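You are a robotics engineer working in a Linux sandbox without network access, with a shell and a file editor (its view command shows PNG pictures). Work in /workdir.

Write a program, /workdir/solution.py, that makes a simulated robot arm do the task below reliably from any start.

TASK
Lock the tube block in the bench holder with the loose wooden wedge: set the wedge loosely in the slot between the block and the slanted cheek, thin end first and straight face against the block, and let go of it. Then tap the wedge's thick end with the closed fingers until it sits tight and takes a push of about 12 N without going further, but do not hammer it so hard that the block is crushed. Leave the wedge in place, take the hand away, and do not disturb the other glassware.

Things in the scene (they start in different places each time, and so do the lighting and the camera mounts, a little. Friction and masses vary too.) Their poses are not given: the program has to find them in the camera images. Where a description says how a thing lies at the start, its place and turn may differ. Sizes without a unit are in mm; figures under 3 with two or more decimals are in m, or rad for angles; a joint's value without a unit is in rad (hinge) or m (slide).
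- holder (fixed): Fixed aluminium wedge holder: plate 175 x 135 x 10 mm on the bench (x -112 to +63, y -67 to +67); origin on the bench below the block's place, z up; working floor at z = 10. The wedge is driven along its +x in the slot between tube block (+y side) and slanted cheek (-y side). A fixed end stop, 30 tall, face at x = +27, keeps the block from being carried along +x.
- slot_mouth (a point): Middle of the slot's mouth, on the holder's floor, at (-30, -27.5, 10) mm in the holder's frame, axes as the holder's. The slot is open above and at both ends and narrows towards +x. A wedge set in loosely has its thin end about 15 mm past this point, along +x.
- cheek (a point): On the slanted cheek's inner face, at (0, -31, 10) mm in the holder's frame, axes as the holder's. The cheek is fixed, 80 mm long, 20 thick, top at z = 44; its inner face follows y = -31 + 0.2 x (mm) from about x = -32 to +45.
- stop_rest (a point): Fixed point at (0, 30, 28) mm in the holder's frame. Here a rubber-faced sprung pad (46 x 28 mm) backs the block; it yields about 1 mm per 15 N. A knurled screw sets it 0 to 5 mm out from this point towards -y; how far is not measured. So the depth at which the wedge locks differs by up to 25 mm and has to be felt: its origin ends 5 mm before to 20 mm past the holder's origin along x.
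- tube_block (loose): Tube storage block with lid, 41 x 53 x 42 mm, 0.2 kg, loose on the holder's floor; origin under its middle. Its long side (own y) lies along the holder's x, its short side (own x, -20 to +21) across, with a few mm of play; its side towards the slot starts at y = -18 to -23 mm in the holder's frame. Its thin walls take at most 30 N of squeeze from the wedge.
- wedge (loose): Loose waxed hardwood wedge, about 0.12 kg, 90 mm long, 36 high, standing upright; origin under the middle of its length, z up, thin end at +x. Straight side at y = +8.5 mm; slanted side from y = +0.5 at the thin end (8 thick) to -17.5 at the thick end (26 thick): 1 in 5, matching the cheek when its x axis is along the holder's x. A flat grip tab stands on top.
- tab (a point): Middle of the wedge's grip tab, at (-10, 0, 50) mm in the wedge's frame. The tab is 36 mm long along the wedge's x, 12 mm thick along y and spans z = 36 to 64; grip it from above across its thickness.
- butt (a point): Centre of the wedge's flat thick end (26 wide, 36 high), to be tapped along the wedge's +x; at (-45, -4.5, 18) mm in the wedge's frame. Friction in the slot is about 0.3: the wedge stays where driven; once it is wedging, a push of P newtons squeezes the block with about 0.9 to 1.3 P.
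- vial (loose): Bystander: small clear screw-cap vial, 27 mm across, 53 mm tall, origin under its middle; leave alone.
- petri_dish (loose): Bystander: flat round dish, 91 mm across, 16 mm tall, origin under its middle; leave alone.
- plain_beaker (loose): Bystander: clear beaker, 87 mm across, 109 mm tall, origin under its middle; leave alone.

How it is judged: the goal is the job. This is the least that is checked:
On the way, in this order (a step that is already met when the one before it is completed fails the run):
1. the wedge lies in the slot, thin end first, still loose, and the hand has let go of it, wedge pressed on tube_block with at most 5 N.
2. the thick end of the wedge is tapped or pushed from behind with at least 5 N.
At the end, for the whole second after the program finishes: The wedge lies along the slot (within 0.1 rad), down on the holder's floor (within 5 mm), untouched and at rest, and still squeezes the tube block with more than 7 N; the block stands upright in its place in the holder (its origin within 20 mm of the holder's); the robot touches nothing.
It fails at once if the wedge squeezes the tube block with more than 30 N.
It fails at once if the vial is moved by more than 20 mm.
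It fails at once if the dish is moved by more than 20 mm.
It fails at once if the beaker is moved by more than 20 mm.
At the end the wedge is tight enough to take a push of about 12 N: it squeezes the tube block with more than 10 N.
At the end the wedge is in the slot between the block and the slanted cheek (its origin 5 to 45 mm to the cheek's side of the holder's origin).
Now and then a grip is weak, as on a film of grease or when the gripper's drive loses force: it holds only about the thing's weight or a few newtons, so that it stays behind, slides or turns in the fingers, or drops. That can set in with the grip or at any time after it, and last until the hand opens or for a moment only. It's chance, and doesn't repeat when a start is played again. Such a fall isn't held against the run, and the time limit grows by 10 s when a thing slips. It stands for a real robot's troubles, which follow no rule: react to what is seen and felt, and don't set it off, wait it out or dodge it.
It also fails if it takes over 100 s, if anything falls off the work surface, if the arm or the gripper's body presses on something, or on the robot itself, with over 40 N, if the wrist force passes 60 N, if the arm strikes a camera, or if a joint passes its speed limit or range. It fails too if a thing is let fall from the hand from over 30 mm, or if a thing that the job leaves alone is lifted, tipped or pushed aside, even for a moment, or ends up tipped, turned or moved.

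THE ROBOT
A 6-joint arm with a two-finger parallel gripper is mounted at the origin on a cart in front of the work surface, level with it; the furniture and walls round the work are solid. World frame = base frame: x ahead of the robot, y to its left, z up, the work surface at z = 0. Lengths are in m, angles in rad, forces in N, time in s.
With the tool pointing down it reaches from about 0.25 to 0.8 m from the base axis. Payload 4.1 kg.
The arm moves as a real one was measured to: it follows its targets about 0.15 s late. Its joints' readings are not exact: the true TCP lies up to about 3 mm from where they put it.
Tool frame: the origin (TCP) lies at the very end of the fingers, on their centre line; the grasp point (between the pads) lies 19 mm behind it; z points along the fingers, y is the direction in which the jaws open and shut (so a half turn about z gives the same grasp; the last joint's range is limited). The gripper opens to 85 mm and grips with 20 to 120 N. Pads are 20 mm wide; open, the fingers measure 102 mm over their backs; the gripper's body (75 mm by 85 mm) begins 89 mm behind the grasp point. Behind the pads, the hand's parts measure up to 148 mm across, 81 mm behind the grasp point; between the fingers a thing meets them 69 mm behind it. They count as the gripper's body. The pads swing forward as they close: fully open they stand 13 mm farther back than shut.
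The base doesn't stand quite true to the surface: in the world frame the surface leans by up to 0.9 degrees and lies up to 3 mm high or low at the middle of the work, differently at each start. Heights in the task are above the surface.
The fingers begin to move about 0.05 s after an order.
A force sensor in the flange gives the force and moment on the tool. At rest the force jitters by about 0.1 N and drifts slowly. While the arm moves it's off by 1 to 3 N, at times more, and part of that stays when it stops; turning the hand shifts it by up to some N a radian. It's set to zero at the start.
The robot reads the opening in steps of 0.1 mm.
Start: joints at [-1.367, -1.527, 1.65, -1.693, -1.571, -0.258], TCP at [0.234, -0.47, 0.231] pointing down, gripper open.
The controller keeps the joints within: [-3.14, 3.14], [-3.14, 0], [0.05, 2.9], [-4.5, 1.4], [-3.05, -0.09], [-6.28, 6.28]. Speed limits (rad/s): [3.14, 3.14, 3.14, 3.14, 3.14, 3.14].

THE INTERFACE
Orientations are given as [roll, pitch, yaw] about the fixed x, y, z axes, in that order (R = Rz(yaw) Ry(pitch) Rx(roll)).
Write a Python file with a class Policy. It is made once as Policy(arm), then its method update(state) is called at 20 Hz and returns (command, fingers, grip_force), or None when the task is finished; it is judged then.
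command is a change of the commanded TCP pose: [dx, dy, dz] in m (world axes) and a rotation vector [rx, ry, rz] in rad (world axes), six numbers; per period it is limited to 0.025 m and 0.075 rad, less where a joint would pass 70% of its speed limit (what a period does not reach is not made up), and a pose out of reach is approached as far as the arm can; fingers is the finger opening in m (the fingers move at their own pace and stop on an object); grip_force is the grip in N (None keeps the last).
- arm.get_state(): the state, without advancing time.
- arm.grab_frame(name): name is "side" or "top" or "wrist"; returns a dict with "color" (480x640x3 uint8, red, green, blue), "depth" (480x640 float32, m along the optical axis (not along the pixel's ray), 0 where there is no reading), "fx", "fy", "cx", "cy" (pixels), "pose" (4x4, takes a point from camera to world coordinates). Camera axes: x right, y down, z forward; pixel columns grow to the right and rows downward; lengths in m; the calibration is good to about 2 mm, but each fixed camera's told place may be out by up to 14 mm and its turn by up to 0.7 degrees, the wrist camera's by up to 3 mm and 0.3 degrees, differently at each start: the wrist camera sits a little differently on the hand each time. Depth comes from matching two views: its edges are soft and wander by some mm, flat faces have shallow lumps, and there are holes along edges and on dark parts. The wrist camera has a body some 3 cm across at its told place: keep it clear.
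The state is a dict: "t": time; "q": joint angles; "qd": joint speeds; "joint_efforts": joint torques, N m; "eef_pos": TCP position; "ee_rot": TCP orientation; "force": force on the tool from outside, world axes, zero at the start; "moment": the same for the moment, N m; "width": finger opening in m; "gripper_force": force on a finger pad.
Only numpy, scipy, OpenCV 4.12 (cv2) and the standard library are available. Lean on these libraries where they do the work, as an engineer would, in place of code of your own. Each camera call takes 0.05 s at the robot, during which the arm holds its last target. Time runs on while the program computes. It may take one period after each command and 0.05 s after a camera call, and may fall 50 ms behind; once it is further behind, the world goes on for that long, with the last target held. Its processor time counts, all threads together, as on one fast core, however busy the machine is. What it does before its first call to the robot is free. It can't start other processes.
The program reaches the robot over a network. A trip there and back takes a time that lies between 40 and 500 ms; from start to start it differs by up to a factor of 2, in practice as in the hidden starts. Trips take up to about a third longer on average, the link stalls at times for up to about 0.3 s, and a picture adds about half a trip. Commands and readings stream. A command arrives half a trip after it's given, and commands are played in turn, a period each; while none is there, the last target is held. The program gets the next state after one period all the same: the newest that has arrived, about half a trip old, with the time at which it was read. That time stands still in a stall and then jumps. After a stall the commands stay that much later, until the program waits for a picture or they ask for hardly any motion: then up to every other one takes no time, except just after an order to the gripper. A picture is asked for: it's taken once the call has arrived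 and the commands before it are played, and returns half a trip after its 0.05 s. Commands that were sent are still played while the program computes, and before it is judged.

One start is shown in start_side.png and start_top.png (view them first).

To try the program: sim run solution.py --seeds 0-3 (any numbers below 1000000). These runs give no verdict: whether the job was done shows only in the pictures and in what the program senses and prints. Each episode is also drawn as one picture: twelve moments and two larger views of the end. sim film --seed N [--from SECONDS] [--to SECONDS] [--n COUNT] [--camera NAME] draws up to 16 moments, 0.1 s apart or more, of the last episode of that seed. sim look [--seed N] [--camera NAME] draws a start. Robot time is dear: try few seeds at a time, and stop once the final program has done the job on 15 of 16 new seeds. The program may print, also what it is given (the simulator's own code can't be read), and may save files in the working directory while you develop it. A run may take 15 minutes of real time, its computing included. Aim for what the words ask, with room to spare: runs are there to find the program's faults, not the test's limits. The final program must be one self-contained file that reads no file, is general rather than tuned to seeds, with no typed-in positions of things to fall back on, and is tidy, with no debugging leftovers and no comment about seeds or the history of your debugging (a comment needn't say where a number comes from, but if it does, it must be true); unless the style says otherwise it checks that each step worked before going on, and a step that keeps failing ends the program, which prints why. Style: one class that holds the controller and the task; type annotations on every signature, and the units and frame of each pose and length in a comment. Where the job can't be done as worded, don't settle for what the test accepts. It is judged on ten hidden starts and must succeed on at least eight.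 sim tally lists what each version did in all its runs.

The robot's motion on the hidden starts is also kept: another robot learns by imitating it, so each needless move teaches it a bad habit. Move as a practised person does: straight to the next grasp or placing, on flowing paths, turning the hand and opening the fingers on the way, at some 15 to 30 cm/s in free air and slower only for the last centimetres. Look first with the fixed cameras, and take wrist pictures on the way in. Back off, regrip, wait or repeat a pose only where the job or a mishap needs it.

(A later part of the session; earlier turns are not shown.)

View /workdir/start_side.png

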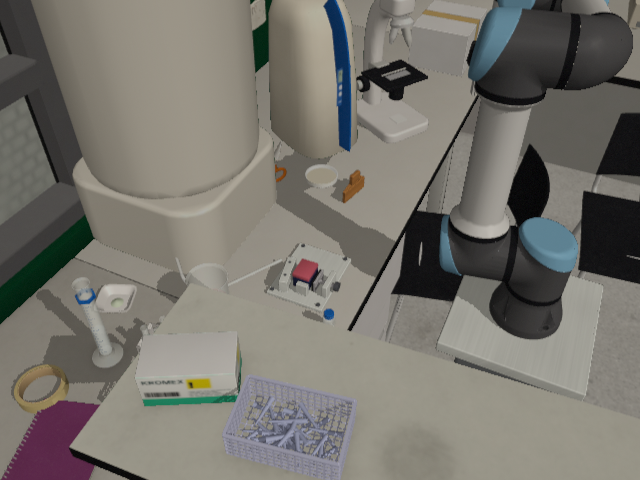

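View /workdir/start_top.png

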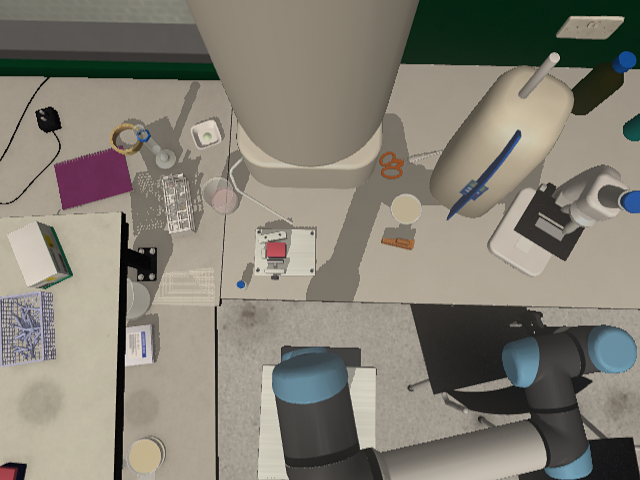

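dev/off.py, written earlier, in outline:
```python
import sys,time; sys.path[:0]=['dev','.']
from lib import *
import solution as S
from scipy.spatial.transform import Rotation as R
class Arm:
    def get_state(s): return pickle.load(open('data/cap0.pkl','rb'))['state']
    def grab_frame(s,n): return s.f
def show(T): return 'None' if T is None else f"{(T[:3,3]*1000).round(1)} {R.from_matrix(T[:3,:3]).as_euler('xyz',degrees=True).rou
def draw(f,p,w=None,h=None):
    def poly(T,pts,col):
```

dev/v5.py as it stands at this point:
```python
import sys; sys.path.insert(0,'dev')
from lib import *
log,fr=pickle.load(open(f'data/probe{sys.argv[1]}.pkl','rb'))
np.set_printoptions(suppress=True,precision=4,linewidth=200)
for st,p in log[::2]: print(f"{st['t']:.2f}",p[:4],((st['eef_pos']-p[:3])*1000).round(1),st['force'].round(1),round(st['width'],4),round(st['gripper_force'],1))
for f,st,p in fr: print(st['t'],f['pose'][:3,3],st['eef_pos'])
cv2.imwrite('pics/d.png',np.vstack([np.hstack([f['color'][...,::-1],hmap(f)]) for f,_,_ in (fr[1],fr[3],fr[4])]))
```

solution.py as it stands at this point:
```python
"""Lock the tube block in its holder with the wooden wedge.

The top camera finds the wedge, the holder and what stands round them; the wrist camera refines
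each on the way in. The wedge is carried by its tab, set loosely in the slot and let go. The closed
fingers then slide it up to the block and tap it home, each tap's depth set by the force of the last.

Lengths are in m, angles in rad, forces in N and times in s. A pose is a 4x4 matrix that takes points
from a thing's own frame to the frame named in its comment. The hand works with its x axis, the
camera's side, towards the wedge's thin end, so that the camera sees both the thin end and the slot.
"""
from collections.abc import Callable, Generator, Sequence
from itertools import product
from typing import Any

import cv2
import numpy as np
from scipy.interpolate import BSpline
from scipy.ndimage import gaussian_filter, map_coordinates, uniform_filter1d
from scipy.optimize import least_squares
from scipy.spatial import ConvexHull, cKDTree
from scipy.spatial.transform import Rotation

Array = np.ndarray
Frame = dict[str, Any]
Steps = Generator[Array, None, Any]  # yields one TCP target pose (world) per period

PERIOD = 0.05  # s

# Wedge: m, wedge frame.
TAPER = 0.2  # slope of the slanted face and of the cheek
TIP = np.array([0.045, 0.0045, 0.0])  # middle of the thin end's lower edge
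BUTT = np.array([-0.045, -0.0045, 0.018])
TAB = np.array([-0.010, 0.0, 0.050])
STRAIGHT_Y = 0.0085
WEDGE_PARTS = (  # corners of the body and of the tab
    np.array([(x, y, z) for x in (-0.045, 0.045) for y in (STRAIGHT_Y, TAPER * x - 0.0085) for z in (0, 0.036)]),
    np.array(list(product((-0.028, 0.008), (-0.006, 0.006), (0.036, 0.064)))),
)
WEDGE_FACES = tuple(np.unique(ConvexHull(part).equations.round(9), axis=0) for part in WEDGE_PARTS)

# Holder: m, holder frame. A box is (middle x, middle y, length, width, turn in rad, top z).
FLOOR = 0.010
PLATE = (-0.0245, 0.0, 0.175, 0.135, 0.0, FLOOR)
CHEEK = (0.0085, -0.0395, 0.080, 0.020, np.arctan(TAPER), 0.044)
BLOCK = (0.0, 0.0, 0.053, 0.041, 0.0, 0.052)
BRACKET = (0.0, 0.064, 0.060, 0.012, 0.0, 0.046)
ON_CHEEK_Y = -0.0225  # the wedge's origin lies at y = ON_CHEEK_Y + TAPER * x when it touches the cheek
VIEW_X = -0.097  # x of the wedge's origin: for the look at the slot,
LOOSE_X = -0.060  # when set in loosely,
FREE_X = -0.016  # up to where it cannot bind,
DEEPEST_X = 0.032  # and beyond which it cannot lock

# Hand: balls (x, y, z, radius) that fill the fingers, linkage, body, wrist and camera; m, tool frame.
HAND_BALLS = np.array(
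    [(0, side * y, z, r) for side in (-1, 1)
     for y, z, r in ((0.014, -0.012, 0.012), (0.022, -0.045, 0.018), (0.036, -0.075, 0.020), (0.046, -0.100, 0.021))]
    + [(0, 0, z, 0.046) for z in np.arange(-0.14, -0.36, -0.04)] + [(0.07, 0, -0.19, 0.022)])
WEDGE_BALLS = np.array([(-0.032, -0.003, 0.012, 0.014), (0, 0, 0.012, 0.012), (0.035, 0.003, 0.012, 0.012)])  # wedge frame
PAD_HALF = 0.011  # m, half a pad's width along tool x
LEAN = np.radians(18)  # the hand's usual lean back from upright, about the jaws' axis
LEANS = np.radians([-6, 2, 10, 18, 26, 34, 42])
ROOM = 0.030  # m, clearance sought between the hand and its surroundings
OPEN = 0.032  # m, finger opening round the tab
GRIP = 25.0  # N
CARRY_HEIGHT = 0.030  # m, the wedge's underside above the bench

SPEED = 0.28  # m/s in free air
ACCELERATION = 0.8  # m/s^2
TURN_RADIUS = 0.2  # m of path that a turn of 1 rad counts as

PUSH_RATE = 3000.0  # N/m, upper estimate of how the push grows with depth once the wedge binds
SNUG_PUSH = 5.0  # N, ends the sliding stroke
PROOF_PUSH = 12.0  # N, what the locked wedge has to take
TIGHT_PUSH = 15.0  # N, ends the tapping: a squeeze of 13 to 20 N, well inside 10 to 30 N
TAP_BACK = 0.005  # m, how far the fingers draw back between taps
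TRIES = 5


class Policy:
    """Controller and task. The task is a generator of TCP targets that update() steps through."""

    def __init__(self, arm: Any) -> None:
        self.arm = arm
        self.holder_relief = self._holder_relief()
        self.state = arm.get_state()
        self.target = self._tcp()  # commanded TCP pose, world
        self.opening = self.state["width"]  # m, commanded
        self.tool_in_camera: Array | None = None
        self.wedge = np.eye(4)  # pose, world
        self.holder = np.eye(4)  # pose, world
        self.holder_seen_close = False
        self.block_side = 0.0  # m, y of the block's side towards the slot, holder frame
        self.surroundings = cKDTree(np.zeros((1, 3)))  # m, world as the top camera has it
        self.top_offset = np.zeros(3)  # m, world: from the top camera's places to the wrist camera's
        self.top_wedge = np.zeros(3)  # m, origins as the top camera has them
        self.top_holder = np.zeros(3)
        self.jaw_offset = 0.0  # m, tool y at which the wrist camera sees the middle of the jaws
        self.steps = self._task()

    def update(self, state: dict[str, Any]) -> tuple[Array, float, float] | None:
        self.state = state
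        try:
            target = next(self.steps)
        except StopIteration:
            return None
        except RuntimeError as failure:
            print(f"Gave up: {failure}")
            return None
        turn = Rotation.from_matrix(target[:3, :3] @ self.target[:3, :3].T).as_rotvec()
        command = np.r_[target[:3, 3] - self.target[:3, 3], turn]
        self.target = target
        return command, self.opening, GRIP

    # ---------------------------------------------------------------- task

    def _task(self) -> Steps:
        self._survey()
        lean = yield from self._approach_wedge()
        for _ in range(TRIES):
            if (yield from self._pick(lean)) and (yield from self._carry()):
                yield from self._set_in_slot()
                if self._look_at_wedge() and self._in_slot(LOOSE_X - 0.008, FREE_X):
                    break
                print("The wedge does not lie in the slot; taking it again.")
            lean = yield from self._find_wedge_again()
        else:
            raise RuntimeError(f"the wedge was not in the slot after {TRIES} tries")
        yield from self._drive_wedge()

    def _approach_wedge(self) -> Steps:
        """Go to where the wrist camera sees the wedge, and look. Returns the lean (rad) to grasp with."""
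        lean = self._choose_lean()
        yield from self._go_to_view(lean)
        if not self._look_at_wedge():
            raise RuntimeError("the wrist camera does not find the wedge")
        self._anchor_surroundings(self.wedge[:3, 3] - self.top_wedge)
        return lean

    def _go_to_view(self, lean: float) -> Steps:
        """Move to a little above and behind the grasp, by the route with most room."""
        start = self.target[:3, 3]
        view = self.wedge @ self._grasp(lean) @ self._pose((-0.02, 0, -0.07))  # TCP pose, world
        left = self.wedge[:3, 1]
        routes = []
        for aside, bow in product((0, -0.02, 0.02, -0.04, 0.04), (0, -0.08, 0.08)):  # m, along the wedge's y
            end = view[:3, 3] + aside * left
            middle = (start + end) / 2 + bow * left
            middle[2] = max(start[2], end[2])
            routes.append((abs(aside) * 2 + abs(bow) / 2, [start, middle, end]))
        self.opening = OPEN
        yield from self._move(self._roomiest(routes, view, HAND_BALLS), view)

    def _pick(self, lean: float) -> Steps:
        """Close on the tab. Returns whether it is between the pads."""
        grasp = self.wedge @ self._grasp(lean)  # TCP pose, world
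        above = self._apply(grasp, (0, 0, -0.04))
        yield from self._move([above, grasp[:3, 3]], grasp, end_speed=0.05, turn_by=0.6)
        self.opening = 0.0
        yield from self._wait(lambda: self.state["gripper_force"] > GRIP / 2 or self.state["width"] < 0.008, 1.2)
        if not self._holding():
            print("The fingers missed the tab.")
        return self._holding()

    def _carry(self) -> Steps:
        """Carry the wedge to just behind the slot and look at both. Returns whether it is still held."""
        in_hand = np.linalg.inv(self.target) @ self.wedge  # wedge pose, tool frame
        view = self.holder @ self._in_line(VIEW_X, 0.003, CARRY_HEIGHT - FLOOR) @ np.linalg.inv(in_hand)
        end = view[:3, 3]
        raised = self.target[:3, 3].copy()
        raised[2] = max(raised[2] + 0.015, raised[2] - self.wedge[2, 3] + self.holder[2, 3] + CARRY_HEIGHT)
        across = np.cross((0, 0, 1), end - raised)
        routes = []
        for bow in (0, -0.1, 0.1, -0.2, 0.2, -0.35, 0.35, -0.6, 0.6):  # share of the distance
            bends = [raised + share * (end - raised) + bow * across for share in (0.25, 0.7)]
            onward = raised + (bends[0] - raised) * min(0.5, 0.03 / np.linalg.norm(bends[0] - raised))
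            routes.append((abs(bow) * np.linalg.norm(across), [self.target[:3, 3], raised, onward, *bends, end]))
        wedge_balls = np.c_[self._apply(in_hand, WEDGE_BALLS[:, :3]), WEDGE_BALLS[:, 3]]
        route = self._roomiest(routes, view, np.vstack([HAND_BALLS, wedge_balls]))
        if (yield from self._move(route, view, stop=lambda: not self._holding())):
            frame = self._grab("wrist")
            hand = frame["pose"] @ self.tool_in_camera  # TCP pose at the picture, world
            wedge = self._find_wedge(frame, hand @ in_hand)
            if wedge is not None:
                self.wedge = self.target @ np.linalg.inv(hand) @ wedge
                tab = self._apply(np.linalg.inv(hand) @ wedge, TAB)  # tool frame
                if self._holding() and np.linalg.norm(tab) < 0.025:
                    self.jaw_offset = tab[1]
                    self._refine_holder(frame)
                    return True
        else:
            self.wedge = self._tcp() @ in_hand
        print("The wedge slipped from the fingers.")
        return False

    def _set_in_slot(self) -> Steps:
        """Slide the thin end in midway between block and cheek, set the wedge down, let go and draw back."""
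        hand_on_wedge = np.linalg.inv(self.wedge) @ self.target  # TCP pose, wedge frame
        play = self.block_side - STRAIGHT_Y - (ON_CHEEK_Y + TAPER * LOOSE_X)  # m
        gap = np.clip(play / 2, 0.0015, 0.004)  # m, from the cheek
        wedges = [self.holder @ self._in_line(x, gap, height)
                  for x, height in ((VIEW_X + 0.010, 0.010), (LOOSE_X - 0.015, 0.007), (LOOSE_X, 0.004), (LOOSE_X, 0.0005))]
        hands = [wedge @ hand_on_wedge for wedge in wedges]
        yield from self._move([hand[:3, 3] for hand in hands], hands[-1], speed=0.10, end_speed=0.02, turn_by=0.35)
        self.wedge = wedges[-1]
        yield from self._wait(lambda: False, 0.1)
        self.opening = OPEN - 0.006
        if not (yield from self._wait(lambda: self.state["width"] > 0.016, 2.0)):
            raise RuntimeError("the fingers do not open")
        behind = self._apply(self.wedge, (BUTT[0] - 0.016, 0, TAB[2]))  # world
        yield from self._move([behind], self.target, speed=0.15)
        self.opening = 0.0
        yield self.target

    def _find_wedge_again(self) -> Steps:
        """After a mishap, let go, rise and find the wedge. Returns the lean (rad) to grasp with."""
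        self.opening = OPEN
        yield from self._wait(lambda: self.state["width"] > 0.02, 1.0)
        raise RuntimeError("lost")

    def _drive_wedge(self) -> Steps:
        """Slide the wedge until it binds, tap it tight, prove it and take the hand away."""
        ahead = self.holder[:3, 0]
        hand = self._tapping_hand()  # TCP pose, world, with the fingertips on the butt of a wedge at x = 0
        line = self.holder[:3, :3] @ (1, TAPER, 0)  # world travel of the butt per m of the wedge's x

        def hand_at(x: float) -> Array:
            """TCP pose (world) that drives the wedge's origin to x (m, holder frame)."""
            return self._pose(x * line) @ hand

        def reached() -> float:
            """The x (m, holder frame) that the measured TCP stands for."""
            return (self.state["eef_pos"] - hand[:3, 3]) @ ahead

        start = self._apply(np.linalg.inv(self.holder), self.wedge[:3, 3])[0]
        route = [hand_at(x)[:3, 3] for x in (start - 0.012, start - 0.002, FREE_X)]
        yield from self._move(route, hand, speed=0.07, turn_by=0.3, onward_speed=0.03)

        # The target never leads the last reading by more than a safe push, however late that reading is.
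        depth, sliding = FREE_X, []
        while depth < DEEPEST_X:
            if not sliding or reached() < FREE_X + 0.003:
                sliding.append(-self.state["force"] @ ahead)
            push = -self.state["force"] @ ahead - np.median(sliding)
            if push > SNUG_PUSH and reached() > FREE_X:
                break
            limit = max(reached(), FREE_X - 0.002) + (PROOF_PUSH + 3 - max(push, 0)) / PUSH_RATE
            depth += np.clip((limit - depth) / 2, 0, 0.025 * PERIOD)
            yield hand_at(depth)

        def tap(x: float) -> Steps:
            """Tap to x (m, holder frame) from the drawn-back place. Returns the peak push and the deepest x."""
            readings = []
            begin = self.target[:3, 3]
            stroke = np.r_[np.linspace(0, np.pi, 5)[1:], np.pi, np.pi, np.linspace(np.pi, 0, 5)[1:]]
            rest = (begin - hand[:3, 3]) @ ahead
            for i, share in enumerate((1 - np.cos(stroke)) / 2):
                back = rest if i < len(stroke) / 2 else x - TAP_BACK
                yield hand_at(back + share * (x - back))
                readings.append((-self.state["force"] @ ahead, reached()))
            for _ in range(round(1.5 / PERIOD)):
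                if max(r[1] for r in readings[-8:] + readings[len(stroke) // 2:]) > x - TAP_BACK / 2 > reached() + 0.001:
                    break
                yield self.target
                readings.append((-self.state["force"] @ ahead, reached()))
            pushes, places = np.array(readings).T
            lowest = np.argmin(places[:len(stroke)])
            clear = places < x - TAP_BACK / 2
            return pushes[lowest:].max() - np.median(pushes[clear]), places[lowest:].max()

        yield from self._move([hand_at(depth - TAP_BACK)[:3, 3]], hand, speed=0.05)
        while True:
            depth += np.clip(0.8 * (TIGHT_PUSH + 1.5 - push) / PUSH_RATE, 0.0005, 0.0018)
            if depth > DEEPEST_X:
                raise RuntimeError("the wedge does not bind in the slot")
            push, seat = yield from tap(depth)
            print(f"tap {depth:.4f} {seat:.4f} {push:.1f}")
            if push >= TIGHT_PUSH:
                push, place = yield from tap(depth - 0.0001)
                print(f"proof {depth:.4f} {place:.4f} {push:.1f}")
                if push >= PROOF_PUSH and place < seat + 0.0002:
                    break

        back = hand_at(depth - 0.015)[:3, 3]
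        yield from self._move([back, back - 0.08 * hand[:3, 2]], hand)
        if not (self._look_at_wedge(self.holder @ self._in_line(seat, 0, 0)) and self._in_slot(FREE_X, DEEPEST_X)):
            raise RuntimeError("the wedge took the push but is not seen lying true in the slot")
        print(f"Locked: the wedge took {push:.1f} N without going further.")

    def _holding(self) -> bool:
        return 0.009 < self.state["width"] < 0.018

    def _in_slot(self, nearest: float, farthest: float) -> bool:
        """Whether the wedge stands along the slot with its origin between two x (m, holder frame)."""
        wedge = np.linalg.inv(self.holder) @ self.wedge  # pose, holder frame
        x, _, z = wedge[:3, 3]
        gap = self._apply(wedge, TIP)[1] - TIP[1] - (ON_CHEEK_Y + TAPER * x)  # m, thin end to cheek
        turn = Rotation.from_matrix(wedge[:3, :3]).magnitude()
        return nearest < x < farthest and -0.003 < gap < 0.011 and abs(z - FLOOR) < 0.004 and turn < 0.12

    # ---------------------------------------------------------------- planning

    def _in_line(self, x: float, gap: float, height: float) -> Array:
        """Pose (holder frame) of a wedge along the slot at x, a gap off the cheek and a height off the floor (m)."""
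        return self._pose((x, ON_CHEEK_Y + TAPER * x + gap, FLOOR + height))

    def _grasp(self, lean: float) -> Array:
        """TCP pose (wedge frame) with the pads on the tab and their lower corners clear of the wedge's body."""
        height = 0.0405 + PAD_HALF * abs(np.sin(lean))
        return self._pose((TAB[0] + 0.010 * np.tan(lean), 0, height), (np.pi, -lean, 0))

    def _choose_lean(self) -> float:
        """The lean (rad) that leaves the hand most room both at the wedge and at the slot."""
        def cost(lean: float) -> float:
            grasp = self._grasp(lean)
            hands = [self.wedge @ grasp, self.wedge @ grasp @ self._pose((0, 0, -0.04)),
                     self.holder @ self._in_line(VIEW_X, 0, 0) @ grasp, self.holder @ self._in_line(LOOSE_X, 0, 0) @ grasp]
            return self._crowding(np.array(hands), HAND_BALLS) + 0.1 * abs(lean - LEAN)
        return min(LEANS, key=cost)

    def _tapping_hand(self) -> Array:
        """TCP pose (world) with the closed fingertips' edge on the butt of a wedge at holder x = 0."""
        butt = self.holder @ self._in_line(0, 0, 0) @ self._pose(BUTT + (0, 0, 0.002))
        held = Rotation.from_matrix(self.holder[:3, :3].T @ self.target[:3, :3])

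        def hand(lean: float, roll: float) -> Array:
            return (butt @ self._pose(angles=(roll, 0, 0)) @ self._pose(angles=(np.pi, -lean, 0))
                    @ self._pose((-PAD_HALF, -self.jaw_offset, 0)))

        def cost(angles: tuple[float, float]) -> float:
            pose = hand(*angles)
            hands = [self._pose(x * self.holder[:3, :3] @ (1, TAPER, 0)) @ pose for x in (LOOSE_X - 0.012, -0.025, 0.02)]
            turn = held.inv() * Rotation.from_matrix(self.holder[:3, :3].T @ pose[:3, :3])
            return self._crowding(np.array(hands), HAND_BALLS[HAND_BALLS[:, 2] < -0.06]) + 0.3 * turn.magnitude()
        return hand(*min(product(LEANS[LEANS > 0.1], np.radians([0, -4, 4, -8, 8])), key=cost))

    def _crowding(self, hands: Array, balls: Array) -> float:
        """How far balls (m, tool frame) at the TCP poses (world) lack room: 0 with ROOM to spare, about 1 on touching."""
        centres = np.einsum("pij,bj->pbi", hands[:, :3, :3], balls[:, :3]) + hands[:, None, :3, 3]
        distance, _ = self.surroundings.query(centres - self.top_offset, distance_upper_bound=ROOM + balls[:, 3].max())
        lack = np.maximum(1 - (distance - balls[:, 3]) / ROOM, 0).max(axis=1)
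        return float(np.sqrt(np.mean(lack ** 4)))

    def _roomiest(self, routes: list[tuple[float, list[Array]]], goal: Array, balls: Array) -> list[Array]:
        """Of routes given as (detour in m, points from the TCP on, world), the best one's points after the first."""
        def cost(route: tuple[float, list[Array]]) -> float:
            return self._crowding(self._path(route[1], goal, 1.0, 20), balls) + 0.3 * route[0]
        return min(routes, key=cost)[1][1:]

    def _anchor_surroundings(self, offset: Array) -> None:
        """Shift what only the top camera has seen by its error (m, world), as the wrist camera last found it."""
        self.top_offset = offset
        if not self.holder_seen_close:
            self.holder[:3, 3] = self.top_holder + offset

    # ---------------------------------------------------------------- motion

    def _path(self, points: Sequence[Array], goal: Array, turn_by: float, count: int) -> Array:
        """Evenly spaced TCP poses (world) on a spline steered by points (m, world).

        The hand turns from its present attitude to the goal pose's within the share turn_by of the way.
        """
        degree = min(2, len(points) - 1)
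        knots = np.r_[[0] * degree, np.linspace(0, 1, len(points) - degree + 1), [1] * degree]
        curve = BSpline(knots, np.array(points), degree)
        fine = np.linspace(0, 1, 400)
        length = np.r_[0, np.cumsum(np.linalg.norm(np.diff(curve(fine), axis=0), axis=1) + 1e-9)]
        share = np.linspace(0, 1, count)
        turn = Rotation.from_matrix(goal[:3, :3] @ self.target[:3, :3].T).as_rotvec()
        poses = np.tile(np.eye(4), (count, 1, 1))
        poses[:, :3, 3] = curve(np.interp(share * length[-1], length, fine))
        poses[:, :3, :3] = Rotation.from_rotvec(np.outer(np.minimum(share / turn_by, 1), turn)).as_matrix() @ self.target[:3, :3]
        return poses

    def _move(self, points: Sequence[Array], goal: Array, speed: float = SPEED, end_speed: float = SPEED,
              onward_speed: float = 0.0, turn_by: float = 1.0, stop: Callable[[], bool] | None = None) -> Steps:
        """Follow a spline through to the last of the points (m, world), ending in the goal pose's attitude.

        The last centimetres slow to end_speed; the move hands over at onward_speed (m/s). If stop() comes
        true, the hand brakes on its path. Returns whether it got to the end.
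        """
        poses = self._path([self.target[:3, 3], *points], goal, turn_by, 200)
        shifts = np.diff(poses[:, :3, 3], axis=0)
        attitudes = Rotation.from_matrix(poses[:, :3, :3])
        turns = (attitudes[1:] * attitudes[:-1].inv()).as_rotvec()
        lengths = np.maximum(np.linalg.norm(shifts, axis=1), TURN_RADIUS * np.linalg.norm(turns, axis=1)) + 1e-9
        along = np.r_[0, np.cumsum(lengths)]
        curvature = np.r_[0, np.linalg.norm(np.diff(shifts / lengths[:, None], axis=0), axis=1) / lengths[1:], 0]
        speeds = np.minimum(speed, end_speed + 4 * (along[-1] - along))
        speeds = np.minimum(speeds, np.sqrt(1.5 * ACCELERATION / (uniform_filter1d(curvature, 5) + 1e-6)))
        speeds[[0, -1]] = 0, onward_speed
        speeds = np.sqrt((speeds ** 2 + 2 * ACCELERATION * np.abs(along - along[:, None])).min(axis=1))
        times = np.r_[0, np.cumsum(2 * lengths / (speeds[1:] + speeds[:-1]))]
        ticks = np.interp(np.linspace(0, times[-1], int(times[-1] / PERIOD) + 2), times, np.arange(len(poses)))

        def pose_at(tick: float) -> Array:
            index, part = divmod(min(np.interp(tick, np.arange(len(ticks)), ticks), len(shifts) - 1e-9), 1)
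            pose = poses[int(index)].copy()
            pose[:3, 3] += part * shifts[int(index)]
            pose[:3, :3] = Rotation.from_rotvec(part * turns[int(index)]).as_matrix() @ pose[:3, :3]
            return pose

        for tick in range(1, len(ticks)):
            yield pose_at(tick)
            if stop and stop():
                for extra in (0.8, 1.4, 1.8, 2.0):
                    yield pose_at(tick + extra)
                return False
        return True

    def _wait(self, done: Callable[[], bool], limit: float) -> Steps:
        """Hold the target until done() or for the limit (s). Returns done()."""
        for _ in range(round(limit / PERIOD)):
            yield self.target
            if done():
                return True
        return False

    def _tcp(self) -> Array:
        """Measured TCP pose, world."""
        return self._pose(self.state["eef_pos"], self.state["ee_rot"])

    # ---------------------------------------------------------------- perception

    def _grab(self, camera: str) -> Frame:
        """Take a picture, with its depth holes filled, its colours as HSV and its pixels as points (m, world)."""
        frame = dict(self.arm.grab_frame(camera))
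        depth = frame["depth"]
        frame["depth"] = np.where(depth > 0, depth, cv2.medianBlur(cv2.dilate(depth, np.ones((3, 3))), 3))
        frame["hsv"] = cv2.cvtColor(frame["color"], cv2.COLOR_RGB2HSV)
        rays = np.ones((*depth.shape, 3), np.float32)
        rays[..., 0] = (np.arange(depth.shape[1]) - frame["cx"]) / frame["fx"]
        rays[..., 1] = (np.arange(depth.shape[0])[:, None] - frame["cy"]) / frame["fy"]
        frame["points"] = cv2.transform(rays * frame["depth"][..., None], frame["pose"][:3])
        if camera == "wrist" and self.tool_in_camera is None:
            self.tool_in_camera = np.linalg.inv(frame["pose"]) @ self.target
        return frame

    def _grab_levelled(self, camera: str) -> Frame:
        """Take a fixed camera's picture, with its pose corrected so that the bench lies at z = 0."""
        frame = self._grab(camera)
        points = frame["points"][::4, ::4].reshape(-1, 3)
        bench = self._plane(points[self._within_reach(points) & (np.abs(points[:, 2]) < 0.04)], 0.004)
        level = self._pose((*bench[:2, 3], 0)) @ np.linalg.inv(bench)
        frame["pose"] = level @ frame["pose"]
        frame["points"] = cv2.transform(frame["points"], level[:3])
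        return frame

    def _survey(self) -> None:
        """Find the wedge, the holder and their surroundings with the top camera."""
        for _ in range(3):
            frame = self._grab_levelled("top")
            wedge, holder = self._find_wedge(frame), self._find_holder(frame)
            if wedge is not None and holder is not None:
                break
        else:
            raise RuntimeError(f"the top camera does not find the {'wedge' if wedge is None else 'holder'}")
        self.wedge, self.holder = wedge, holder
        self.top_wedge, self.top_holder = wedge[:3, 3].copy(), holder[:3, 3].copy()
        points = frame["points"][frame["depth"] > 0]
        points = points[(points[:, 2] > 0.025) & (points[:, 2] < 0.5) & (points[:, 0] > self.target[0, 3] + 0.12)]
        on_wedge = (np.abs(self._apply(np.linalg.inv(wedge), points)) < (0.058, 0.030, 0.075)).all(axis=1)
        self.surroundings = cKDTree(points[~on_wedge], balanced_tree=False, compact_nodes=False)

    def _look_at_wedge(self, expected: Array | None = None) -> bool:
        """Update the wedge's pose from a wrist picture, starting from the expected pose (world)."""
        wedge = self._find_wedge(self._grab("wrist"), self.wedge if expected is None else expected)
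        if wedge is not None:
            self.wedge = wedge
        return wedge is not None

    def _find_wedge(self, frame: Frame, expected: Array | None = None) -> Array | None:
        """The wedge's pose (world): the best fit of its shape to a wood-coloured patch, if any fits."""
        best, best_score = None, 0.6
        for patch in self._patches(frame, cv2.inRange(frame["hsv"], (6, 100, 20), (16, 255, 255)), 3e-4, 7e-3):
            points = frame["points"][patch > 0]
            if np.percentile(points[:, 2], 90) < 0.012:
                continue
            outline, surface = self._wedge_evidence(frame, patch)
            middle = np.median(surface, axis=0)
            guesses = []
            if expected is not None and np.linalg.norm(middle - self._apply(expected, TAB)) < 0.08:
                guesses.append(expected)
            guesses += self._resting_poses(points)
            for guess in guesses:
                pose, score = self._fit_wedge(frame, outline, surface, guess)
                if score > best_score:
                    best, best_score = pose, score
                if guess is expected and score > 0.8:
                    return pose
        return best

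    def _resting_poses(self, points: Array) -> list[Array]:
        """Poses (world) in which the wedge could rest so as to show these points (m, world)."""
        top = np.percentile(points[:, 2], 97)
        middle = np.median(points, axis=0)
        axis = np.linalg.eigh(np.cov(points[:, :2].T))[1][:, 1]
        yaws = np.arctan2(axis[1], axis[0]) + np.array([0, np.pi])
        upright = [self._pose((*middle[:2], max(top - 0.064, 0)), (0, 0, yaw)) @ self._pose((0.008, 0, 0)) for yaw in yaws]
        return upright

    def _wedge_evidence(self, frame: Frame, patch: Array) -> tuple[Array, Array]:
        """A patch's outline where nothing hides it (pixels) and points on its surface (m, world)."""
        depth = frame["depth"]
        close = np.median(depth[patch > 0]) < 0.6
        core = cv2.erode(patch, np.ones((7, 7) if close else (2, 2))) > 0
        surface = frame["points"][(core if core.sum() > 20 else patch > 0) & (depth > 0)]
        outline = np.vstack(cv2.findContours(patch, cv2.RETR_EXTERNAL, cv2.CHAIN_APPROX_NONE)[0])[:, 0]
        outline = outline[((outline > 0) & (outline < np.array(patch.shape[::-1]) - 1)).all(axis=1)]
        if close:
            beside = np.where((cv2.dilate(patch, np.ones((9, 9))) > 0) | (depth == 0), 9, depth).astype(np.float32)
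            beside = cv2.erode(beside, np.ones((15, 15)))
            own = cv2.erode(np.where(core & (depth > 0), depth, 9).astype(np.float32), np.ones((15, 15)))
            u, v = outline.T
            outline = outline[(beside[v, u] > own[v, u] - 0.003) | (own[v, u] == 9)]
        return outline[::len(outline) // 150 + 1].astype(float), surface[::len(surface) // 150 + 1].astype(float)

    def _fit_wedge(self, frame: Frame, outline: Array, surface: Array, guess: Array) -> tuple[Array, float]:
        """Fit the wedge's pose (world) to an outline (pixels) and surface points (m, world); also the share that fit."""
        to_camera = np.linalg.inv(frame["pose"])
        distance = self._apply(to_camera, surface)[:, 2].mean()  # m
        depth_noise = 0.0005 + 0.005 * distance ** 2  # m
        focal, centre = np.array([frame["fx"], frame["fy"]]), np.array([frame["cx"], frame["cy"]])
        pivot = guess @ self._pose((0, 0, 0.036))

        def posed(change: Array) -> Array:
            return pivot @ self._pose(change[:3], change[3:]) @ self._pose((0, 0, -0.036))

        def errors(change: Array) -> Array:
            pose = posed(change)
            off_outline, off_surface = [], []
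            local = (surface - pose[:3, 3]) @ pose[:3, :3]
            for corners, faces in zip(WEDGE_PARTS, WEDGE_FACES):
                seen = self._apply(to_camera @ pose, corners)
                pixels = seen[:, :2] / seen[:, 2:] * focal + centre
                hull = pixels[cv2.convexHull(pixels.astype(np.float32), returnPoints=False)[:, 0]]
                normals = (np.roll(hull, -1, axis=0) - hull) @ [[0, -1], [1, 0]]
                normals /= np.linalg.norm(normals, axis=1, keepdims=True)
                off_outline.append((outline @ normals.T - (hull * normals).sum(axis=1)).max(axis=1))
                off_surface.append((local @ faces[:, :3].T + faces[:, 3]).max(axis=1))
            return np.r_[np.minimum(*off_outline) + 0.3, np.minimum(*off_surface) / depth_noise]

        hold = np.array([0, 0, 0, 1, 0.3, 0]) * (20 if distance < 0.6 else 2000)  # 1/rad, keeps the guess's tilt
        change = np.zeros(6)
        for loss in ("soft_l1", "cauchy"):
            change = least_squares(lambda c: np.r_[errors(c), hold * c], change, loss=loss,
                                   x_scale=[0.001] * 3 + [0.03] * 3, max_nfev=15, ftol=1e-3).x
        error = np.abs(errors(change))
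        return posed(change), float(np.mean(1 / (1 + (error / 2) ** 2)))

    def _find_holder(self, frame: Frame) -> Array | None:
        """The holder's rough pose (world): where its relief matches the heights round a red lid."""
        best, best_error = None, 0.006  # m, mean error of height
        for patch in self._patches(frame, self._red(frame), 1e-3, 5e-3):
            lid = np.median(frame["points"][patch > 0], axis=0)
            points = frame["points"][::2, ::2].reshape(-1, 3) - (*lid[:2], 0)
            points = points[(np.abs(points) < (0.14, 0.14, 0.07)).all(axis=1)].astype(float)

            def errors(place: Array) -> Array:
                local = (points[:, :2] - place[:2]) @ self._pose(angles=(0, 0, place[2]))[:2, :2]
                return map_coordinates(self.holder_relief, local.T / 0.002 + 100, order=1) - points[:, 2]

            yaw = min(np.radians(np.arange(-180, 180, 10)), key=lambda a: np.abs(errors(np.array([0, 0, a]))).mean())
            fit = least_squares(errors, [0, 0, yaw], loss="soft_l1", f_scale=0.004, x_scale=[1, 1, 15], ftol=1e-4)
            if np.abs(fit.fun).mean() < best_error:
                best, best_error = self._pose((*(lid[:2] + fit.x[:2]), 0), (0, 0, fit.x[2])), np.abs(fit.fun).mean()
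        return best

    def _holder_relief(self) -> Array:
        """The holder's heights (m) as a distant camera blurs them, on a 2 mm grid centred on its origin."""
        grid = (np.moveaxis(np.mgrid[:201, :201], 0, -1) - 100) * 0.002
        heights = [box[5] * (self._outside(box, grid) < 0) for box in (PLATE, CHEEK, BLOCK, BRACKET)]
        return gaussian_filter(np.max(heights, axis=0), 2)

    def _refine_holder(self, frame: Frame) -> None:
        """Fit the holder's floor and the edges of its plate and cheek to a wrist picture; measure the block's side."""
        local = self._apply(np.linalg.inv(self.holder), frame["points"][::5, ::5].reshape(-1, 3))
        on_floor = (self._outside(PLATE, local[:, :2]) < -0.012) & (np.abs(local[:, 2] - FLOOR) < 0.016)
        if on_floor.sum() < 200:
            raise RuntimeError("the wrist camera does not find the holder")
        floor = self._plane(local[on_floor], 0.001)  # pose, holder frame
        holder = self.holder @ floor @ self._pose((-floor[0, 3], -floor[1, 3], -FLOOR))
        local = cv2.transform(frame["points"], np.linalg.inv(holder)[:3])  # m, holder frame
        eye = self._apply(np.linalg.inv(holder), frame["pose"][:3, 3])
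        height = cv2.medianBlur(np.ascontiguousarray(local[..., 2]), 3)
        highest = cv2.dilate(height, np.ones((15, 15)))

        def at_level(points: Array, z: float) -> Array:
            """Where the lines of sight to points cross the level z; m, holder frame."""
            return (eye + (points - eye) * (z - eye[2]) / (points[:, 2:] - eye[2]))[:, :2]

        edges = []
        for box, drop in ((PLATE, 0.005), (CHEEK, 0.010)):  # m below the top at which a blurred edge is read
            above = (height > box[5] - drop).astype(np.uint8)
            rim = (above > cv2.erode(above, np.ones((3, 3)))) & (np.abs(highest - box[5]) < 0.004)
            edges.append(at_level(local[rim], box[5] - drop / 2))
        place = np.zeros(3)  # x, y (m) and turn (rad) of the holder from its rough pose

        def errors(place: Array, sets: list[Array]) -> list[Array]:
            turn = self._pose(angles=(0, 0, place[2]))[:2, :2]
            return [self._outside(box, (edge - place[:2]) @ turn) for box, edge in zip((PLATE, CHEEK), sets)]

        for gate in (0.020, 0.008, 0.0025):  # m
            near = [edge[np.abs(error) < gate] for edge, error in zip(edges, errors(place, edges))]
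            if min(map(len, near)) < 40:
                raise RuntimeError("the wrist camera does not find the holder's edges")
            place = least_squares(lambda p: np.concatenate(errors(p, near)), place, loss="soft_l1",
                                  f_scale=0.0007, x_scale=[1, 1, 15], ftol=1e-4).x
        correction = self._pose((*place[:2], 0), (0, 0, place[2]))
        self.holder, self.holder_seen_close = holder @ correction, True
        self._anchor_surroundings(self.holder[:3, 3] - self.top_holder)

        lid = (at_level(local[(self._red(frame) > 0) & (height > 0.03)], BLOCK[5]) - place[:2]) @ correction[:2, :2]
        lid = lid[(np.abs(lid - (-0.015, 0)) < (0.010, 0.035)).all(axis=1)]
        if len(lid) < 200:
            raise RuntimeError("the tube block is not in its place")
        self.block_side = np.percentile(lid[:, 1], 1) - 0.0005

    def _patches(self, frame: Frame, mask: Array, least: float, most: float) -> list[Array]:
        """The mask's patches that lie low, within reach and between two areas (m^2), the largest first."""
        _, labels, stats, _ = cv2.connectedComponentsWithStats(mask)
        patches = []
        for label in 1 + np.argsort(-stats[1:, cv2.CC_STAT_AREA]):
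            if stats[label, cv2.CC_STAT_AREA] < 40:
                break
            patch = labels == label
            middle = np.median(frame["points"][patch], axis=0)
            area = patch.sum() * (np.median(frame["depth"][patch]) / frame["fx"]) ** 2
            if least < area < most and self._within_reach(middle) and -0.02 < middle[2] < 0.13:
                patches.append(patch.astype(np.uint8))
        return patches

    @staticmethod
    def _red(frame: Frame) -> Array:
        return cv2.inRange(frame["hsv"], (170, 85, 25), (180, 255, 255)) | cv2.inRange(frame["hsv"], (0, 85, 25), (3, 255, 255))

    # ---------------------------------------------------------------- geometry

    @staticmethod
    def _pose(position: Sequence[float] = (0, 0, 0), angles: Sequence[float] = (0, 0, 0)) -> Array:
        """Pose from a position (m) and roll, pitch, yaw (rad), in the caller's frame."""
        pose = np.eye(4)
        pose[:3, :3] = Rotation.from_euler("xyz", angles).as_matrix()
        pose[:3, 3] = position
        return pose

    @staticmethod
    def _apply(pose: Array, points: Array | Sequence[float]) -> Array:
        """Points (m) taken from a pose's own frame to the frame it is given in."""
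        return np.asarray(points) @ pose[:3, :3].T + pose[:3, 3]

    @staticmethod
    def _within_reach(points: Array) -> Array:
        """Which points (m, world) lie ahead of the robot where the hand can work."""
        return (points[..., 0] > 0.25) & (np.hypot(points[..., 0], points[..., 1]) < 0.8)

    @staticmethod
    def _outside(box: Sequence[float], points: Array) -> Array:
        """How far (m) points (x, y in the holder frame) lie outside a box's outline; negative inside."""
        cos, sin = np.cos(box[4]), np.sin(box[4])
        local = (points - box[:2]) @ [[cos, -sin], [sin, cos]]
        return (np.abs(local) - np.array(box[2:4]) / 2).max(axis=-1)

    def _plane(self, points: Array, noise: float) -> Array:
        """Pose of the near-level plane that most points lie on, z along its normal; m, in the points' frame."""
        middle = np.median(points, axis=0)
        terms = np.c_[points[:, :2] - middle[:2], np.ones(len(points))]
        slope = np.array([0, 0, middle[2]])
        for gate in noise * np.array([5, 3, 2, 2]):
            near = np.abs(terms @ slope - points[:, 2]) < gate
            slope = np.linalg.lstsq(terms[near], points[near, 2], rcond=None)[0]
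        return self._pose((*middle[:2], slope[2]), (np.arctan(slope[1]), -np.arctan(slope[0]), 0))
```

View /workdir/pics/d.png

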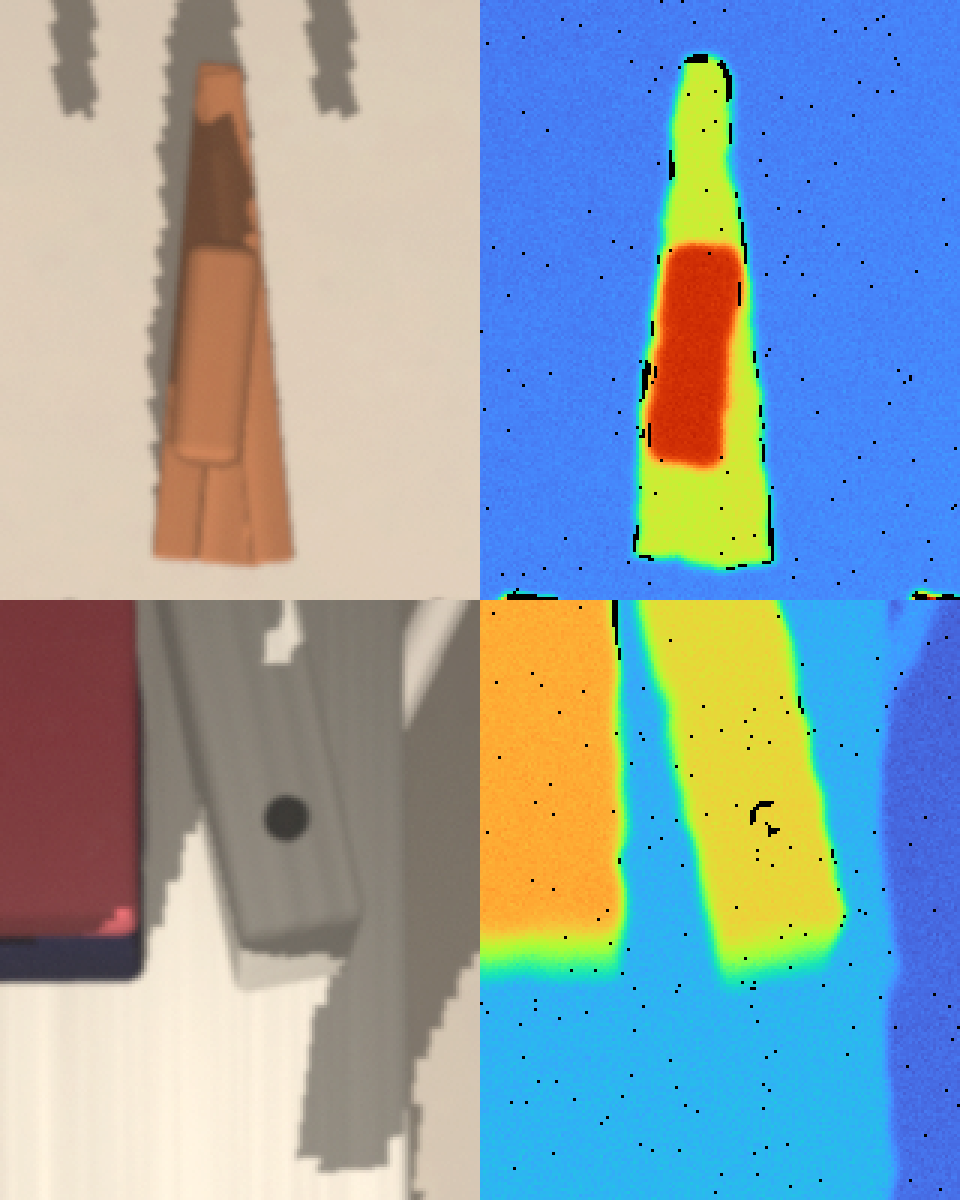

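```bash
cd /workdir; python3 - <<'E'
s=open('solution.py').read()
s=s.replace('''            if np.abs(fit.fun).mean() < best_error:
                best, best_error = self._pose((*(lid[:2] + fit.x[:2]), 0), (0, 0, fit.x[2])), np.abs(fit.fun).mean()
''','''            error = np.abs(fit.fun[fit.fun + points[:, 2] > FLOOR / 2]).mean()  # over the plate
            if error < best_error:
                best, best_error = self._pose((*(lid[:2] + fit.x[:2]), 0), (0, 0, fit.x[2])), error
''').replace("best, best_error = None, 0.006","best, best_error = None, 0.009")
open('solution.py','w').write(s)
E
sed 's/            if error < best_error:/            print("herr",error)\n&/' solution.py > dev/solution.py; OMP_NUM_THREADS=1 python3 dev/off.py; rm dev/solution.py
```

View /workdir/pics/d.png

```text
   fit [ 603.9 -112.2   -5. ] [-0.  -0.  39.5] 0.974 0.015
   fit [ 598.3 -117.5   -2.1] [   0.     0.  -148.7] 0.886 0.016
herr 0.0048742035001440405
[ 603.9 -112.2   -5. ] [-0.  -0.  39.5] [513.5  61.9   0. ] [ 0.   0.  75.5] 0.07651384100000003
18.0 0.0011223910000000004
   fit [ 563.3 -330.9   -3.5] [-0.  -0.  43.7] 0.979 0.011
   fit [ 559.7 -334.2   -0.5] [   0.    0. -146.] 0.883 0.019
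herr 0.005708208241646722
[ 563.3 -330.9   -3.5] [-0.  -0.  43.7] [540.3 142.7   0. ] [ 0.   0.  92.4] 0.07193148599999999
26.0 0.0014440110000000228
   fit [ 481.  -337.4   -5.8] [-0. -0. 62.] 0.858 0.014
   fit [ 474.8 -336.4   10.8] [   0.     0.  -110.1] 0.878 0.017
herr 0.0052328382503440745
[ 474.8 -336.4   10.8] [   0.     0.  -110.1] [502.6  87.5   0. ] [ 0.   0.  86.7] 0.069981181
18.0 0.0010063110000000375
   fit [ 479.8 -336.9    5.2] [   4.8    0.1 -111.3] 0.584 0.019
   fit [ 485.3 -324.8    5. ] [-2.8 -0.1 57.7] 0.83 0.017
   fit [ 478.7 -339.9    5.1] [   4.9    0.7 -118.9] 0.531 0.024
[ 485.3 -324.8    5. ] [-2.8 -0.1 57.7] 0.07008188500000001
[513.1  99.1  -5.9] [ 0.   0.  86.7]
[504.  100.7   0.8] [-0.5  0.9 86.4] -0.02197791910864468 0.015378734000000005
[504.  100.8   0.9] [-0.5  0.9 86.5] -0.0222152797285094 0.01641084199999998
```

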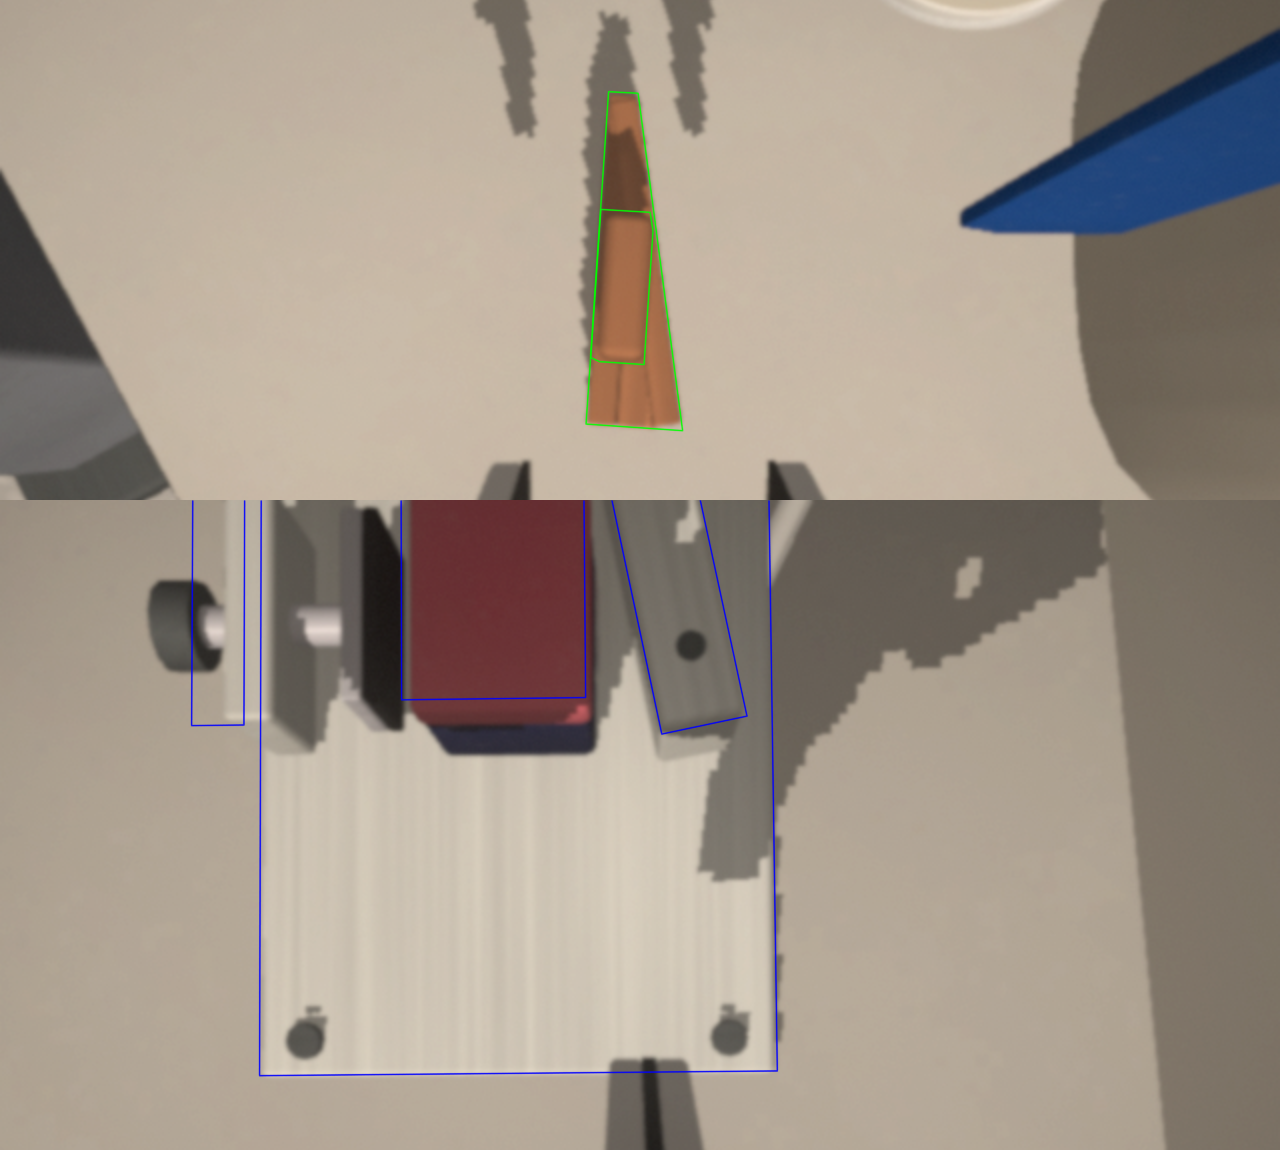

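```bash
cd /workdir; python3 - <<'E'
s=open('solution.py').read()
s=s.replace("BRACKET = (0.0, 0.064, 0.060, 0.012, 0.0, 0.046)","PAD = (0.0, 0.032, 0.046, 0.010, 0.0, 0.042)\nBRACKET = (0.0, 0.057, 0.058, 0.010, 0.0, 0.046)")
s=s.replace("(PLATE, CHEEK, BLOCK, BRACKET)","(PLATE, CHEEK, BLOCK, PAD, BRACKET)")
s=s.replace('''(6, 100, 20), (16, 255, 255)), 3e-4, 7e-3):
''','''(6, 100, 20), (16, 255, 255)), 2e-4, 7e-3):
            patch = self._true_up(frame, patch)
''')
s=s.replace('''    def _resting_poses(''','''    @staticmethod
    def _true_up(frame: Frame, patch: Array) -> Array:
        """The patch redrawn where its saturation has fallen most of the way to that of its background."""
        hue, saturation, _ = cv2.split(frame["hsv"])
        near, wider = (cv2.dilate(patch, np.ones((size, size))) > 0 for size in (13, 19))
        level = 0.4 * np.median(saturation[patch > 0]) + 0.6 * np.median(saturation[wider & ~near])
        _, labels = cv2.connectedComponents((near & (saturation > level) & (hue > 5) & (hue < 20)).astype(np.uint8))
        label = np.bincount(labels[patch > 0]).argmax()
        return (labels == label).astype(np.uint8) if label else patch

    def _resting_poses(''')
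s=s.replace('''        hold = np.array([0, 0, 0, 1, 0.3, 0]) * (20 if distance < 0.6 else 2000)  # 1/rad, keeps the guess's tilt
''','''        # Weights (1/m, 1/rad) that keep what the picture hardly shows as it is guessed.
        hold = np.array([0, 0, 0, 400, 5, 0] if distance < 0.6 else [0, 0, 2000, 2000, 2000, 0])
''')
s=s.replace('''            change = least_squares(lambda c: np.r_[errors(c), hold * c], change, loss=loss,
                                   x_scale=[0.001] * 3 + [0.03] * 3, max_nfev=15, ftol=1e-3).x
''','''            change = least_squares(lambda c: np.r_[errors(c), np.tile(hold * c / 4, 16)], change, loss=loss,
                                   x_scale=[0.001] * 3 + [0.03] * 3, max_nfev=15, ftol=1e-3).x
''')
open('solution.py','w').write(s)
E
OMP_NUM_THREADS=1 python3 dev/off.py
cat > dev/mk.py <<'E'
# builds dev/run.py: solution + recorder (+ optional extra subclass)
import sys
s=open('/workdir/solution.py').read()
s+='''

import pickle, os, time
Base=Policy
def show(T): return 'None' if T is None else f"{(T[:3,3]*1000).round(1)} {Rotation.from_matrix(T[:3,:3]).as_euler('xyz',degrees=True).round(1)}"
class Spy:
    def __init__(s,arm): s.arm=arm;s.frames=[]
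    def get_state(s): return s.arm.get_state()
    def grab_frame(s,n):
        f=s.arm.grab_frame(n);s.frames.append(dict(f,name=n));return f
class Policy(Base):
    def __init__(s,arm):
        s.log=[];s.fits=[];super().__init__(Spy(arm))
    def _find_wedge(s,frame,expected=None):
        s.sc=[];t=time.process_time();r=super()._find_wedge(frame,expected);s.fits.append((len(s.arm.frames)-1,r,expected,s.holder.copy()))
        print(f"{s.state['t']:.2f} wedge",show(r),'in holder',show(None if r is None else np.linalg.inv(s.holder)@r),s.sc,f'{time.process_time()-t:.2f}s');return r
    def _fit_wedge(s,*a):
        r=super()._fit_wedge(*a);s.sc.append(round(r[1],2));return r
    def _refine_holder(s,frame):
        h=s.holder.copy();super()._refine_holder(frame);s.fits[-1]=s.fits[-1][:3]+(s.holder.copy(),)
        print(' holder',show(s.holder),'corr',show(np.linalg.inv(h)@s.holder),f'block {s.block_side*1000:.1f} jaw {s.jaw_offset*1000:.1f}')
    def _choose_lean(s,*a):
        r=super()._choose_lean(*a);print(' lean',np.degrees(r).round());return r
    def _tapping_hand(s):
        r=super()._tapping_hand();print(' taphand',show(np.linalg.inv(s.holder)@r));return r
    def update(s,st):
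        r=super().update(st);s.log.append((dict(st),s.target.copy(),s.opening))
        if r is None:
            k=0
            while os.path.exists(f'/workdir/data/run{k}.pkl'): k+=1
            pickle.dump(dict(log=s.log,frames=s.arm.frames,fits=s.fits,holder=s.holder),open(f'/workdir/data/run{k}.pkl','wb'));print('saved',k,'t',st['t'])
        return r
'''
if len(sys.argv)>1: s+=open(sys.argv[1]).read()
open('/workdir/dev/run.py','w').write(s)
E
cat > dev/rv.py <<'E'
import sys; sys.path[:0]=['dev','.']
from off import *
d=pickle.load(open(f'data/run{sys.argv[1]}.pkl','rb'));p=S.Policy(Arm())
ims=[]
for i,w,e,h in d['fits']:
    f=d['frames'][i]
    if f['name']=='wrist' or i>0: ims.append(cv2.resize(draw(f,p,w,h),(800,600),interpolation=cv2.INTER_AREA))
if len(ims)%2: ims.append(ims[0]*0)
cv2.imwrite('pics/d.png',np.vstack([np.hstack(ims[i:i+2]) for i in range(0,len(ims),2)]))
if len(sys.argv)>2:
    H=np.linalg.inv(d['holder']);a,b,n=map(float,sys.argv[2:5])
    for st,T,o in d['log'][::int(n)]:
        if a<=st['t']<=b: print(f"{st['t']:.2f}",(p._apply(H,T[:3,3])*1000).round(1),(p._apply(H,st['eef_pos'])*1000).round(1),(H[:3,:3]@st['force']).round(1),f"{o*1000:.0f} {st['width']*1000:.1f} {st['gripper_force']:.1f}")
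E
```

```text
   fit [ 603.  -111.7   -0.1] [-0.  -0.  39.4] 0.97 0.011
   fit [ 598.4 -117.1   -0. ] [   0.     0.  -148.7] 0.888 0.016
[ 603.  -111.7   -0.1] [-0.  -0.  39.4] [512.8  62.3   0. ] [ 0.   0.  75.5] 0.07413725399999999
18.0 0.0011482810000000288
   fit [ 563.1 -330.4   -0.2] [-0.   0.  44.7] 0.966 0.01
   fit [ 560.6 -334.4    0. ] [   0.     0.  -144.3] 0.88 0.018
[ 563.1 -330.4   -0.2] [-0.   0.  44.7] [540.  142.3   0. ] [ 0.   0.  93.3] 0.07612942299999997
26.0 0.0014245609999999909
   fit [ 482.  -337.7   -0.1] [-0.  -0.  58.3] 0.959 0.012
   fit [ 475.9 -346.8   -0.1] [   0.     0.  -120.9] 0.849 0.014
[ 482.  -337.7   -0.1] [-0.  -0.  58.3] [500.8  88.    0. ] [ 0.   0.  86.6] 0.06835203500000003
18.0 0.0010791009999999712
   fit [ 483.6 -324.2    4.9] [-0.   0.3 57.7] 0.867 0.016
[ 483.6 -324.2    4.9] [-0.   0.3 57.7] 0.02731581999999999
[502.4 101.6   5. ] [ 0.   0.  86.6]
[504.1 100.6   0.8] [-0.5  0.9 86.4] -0.0220006150774175 0.015800632000000037
[504.  100.8   0.9] [-0.5  0.9 86.5] -0.022248349003694372 0.015936074000000078
```

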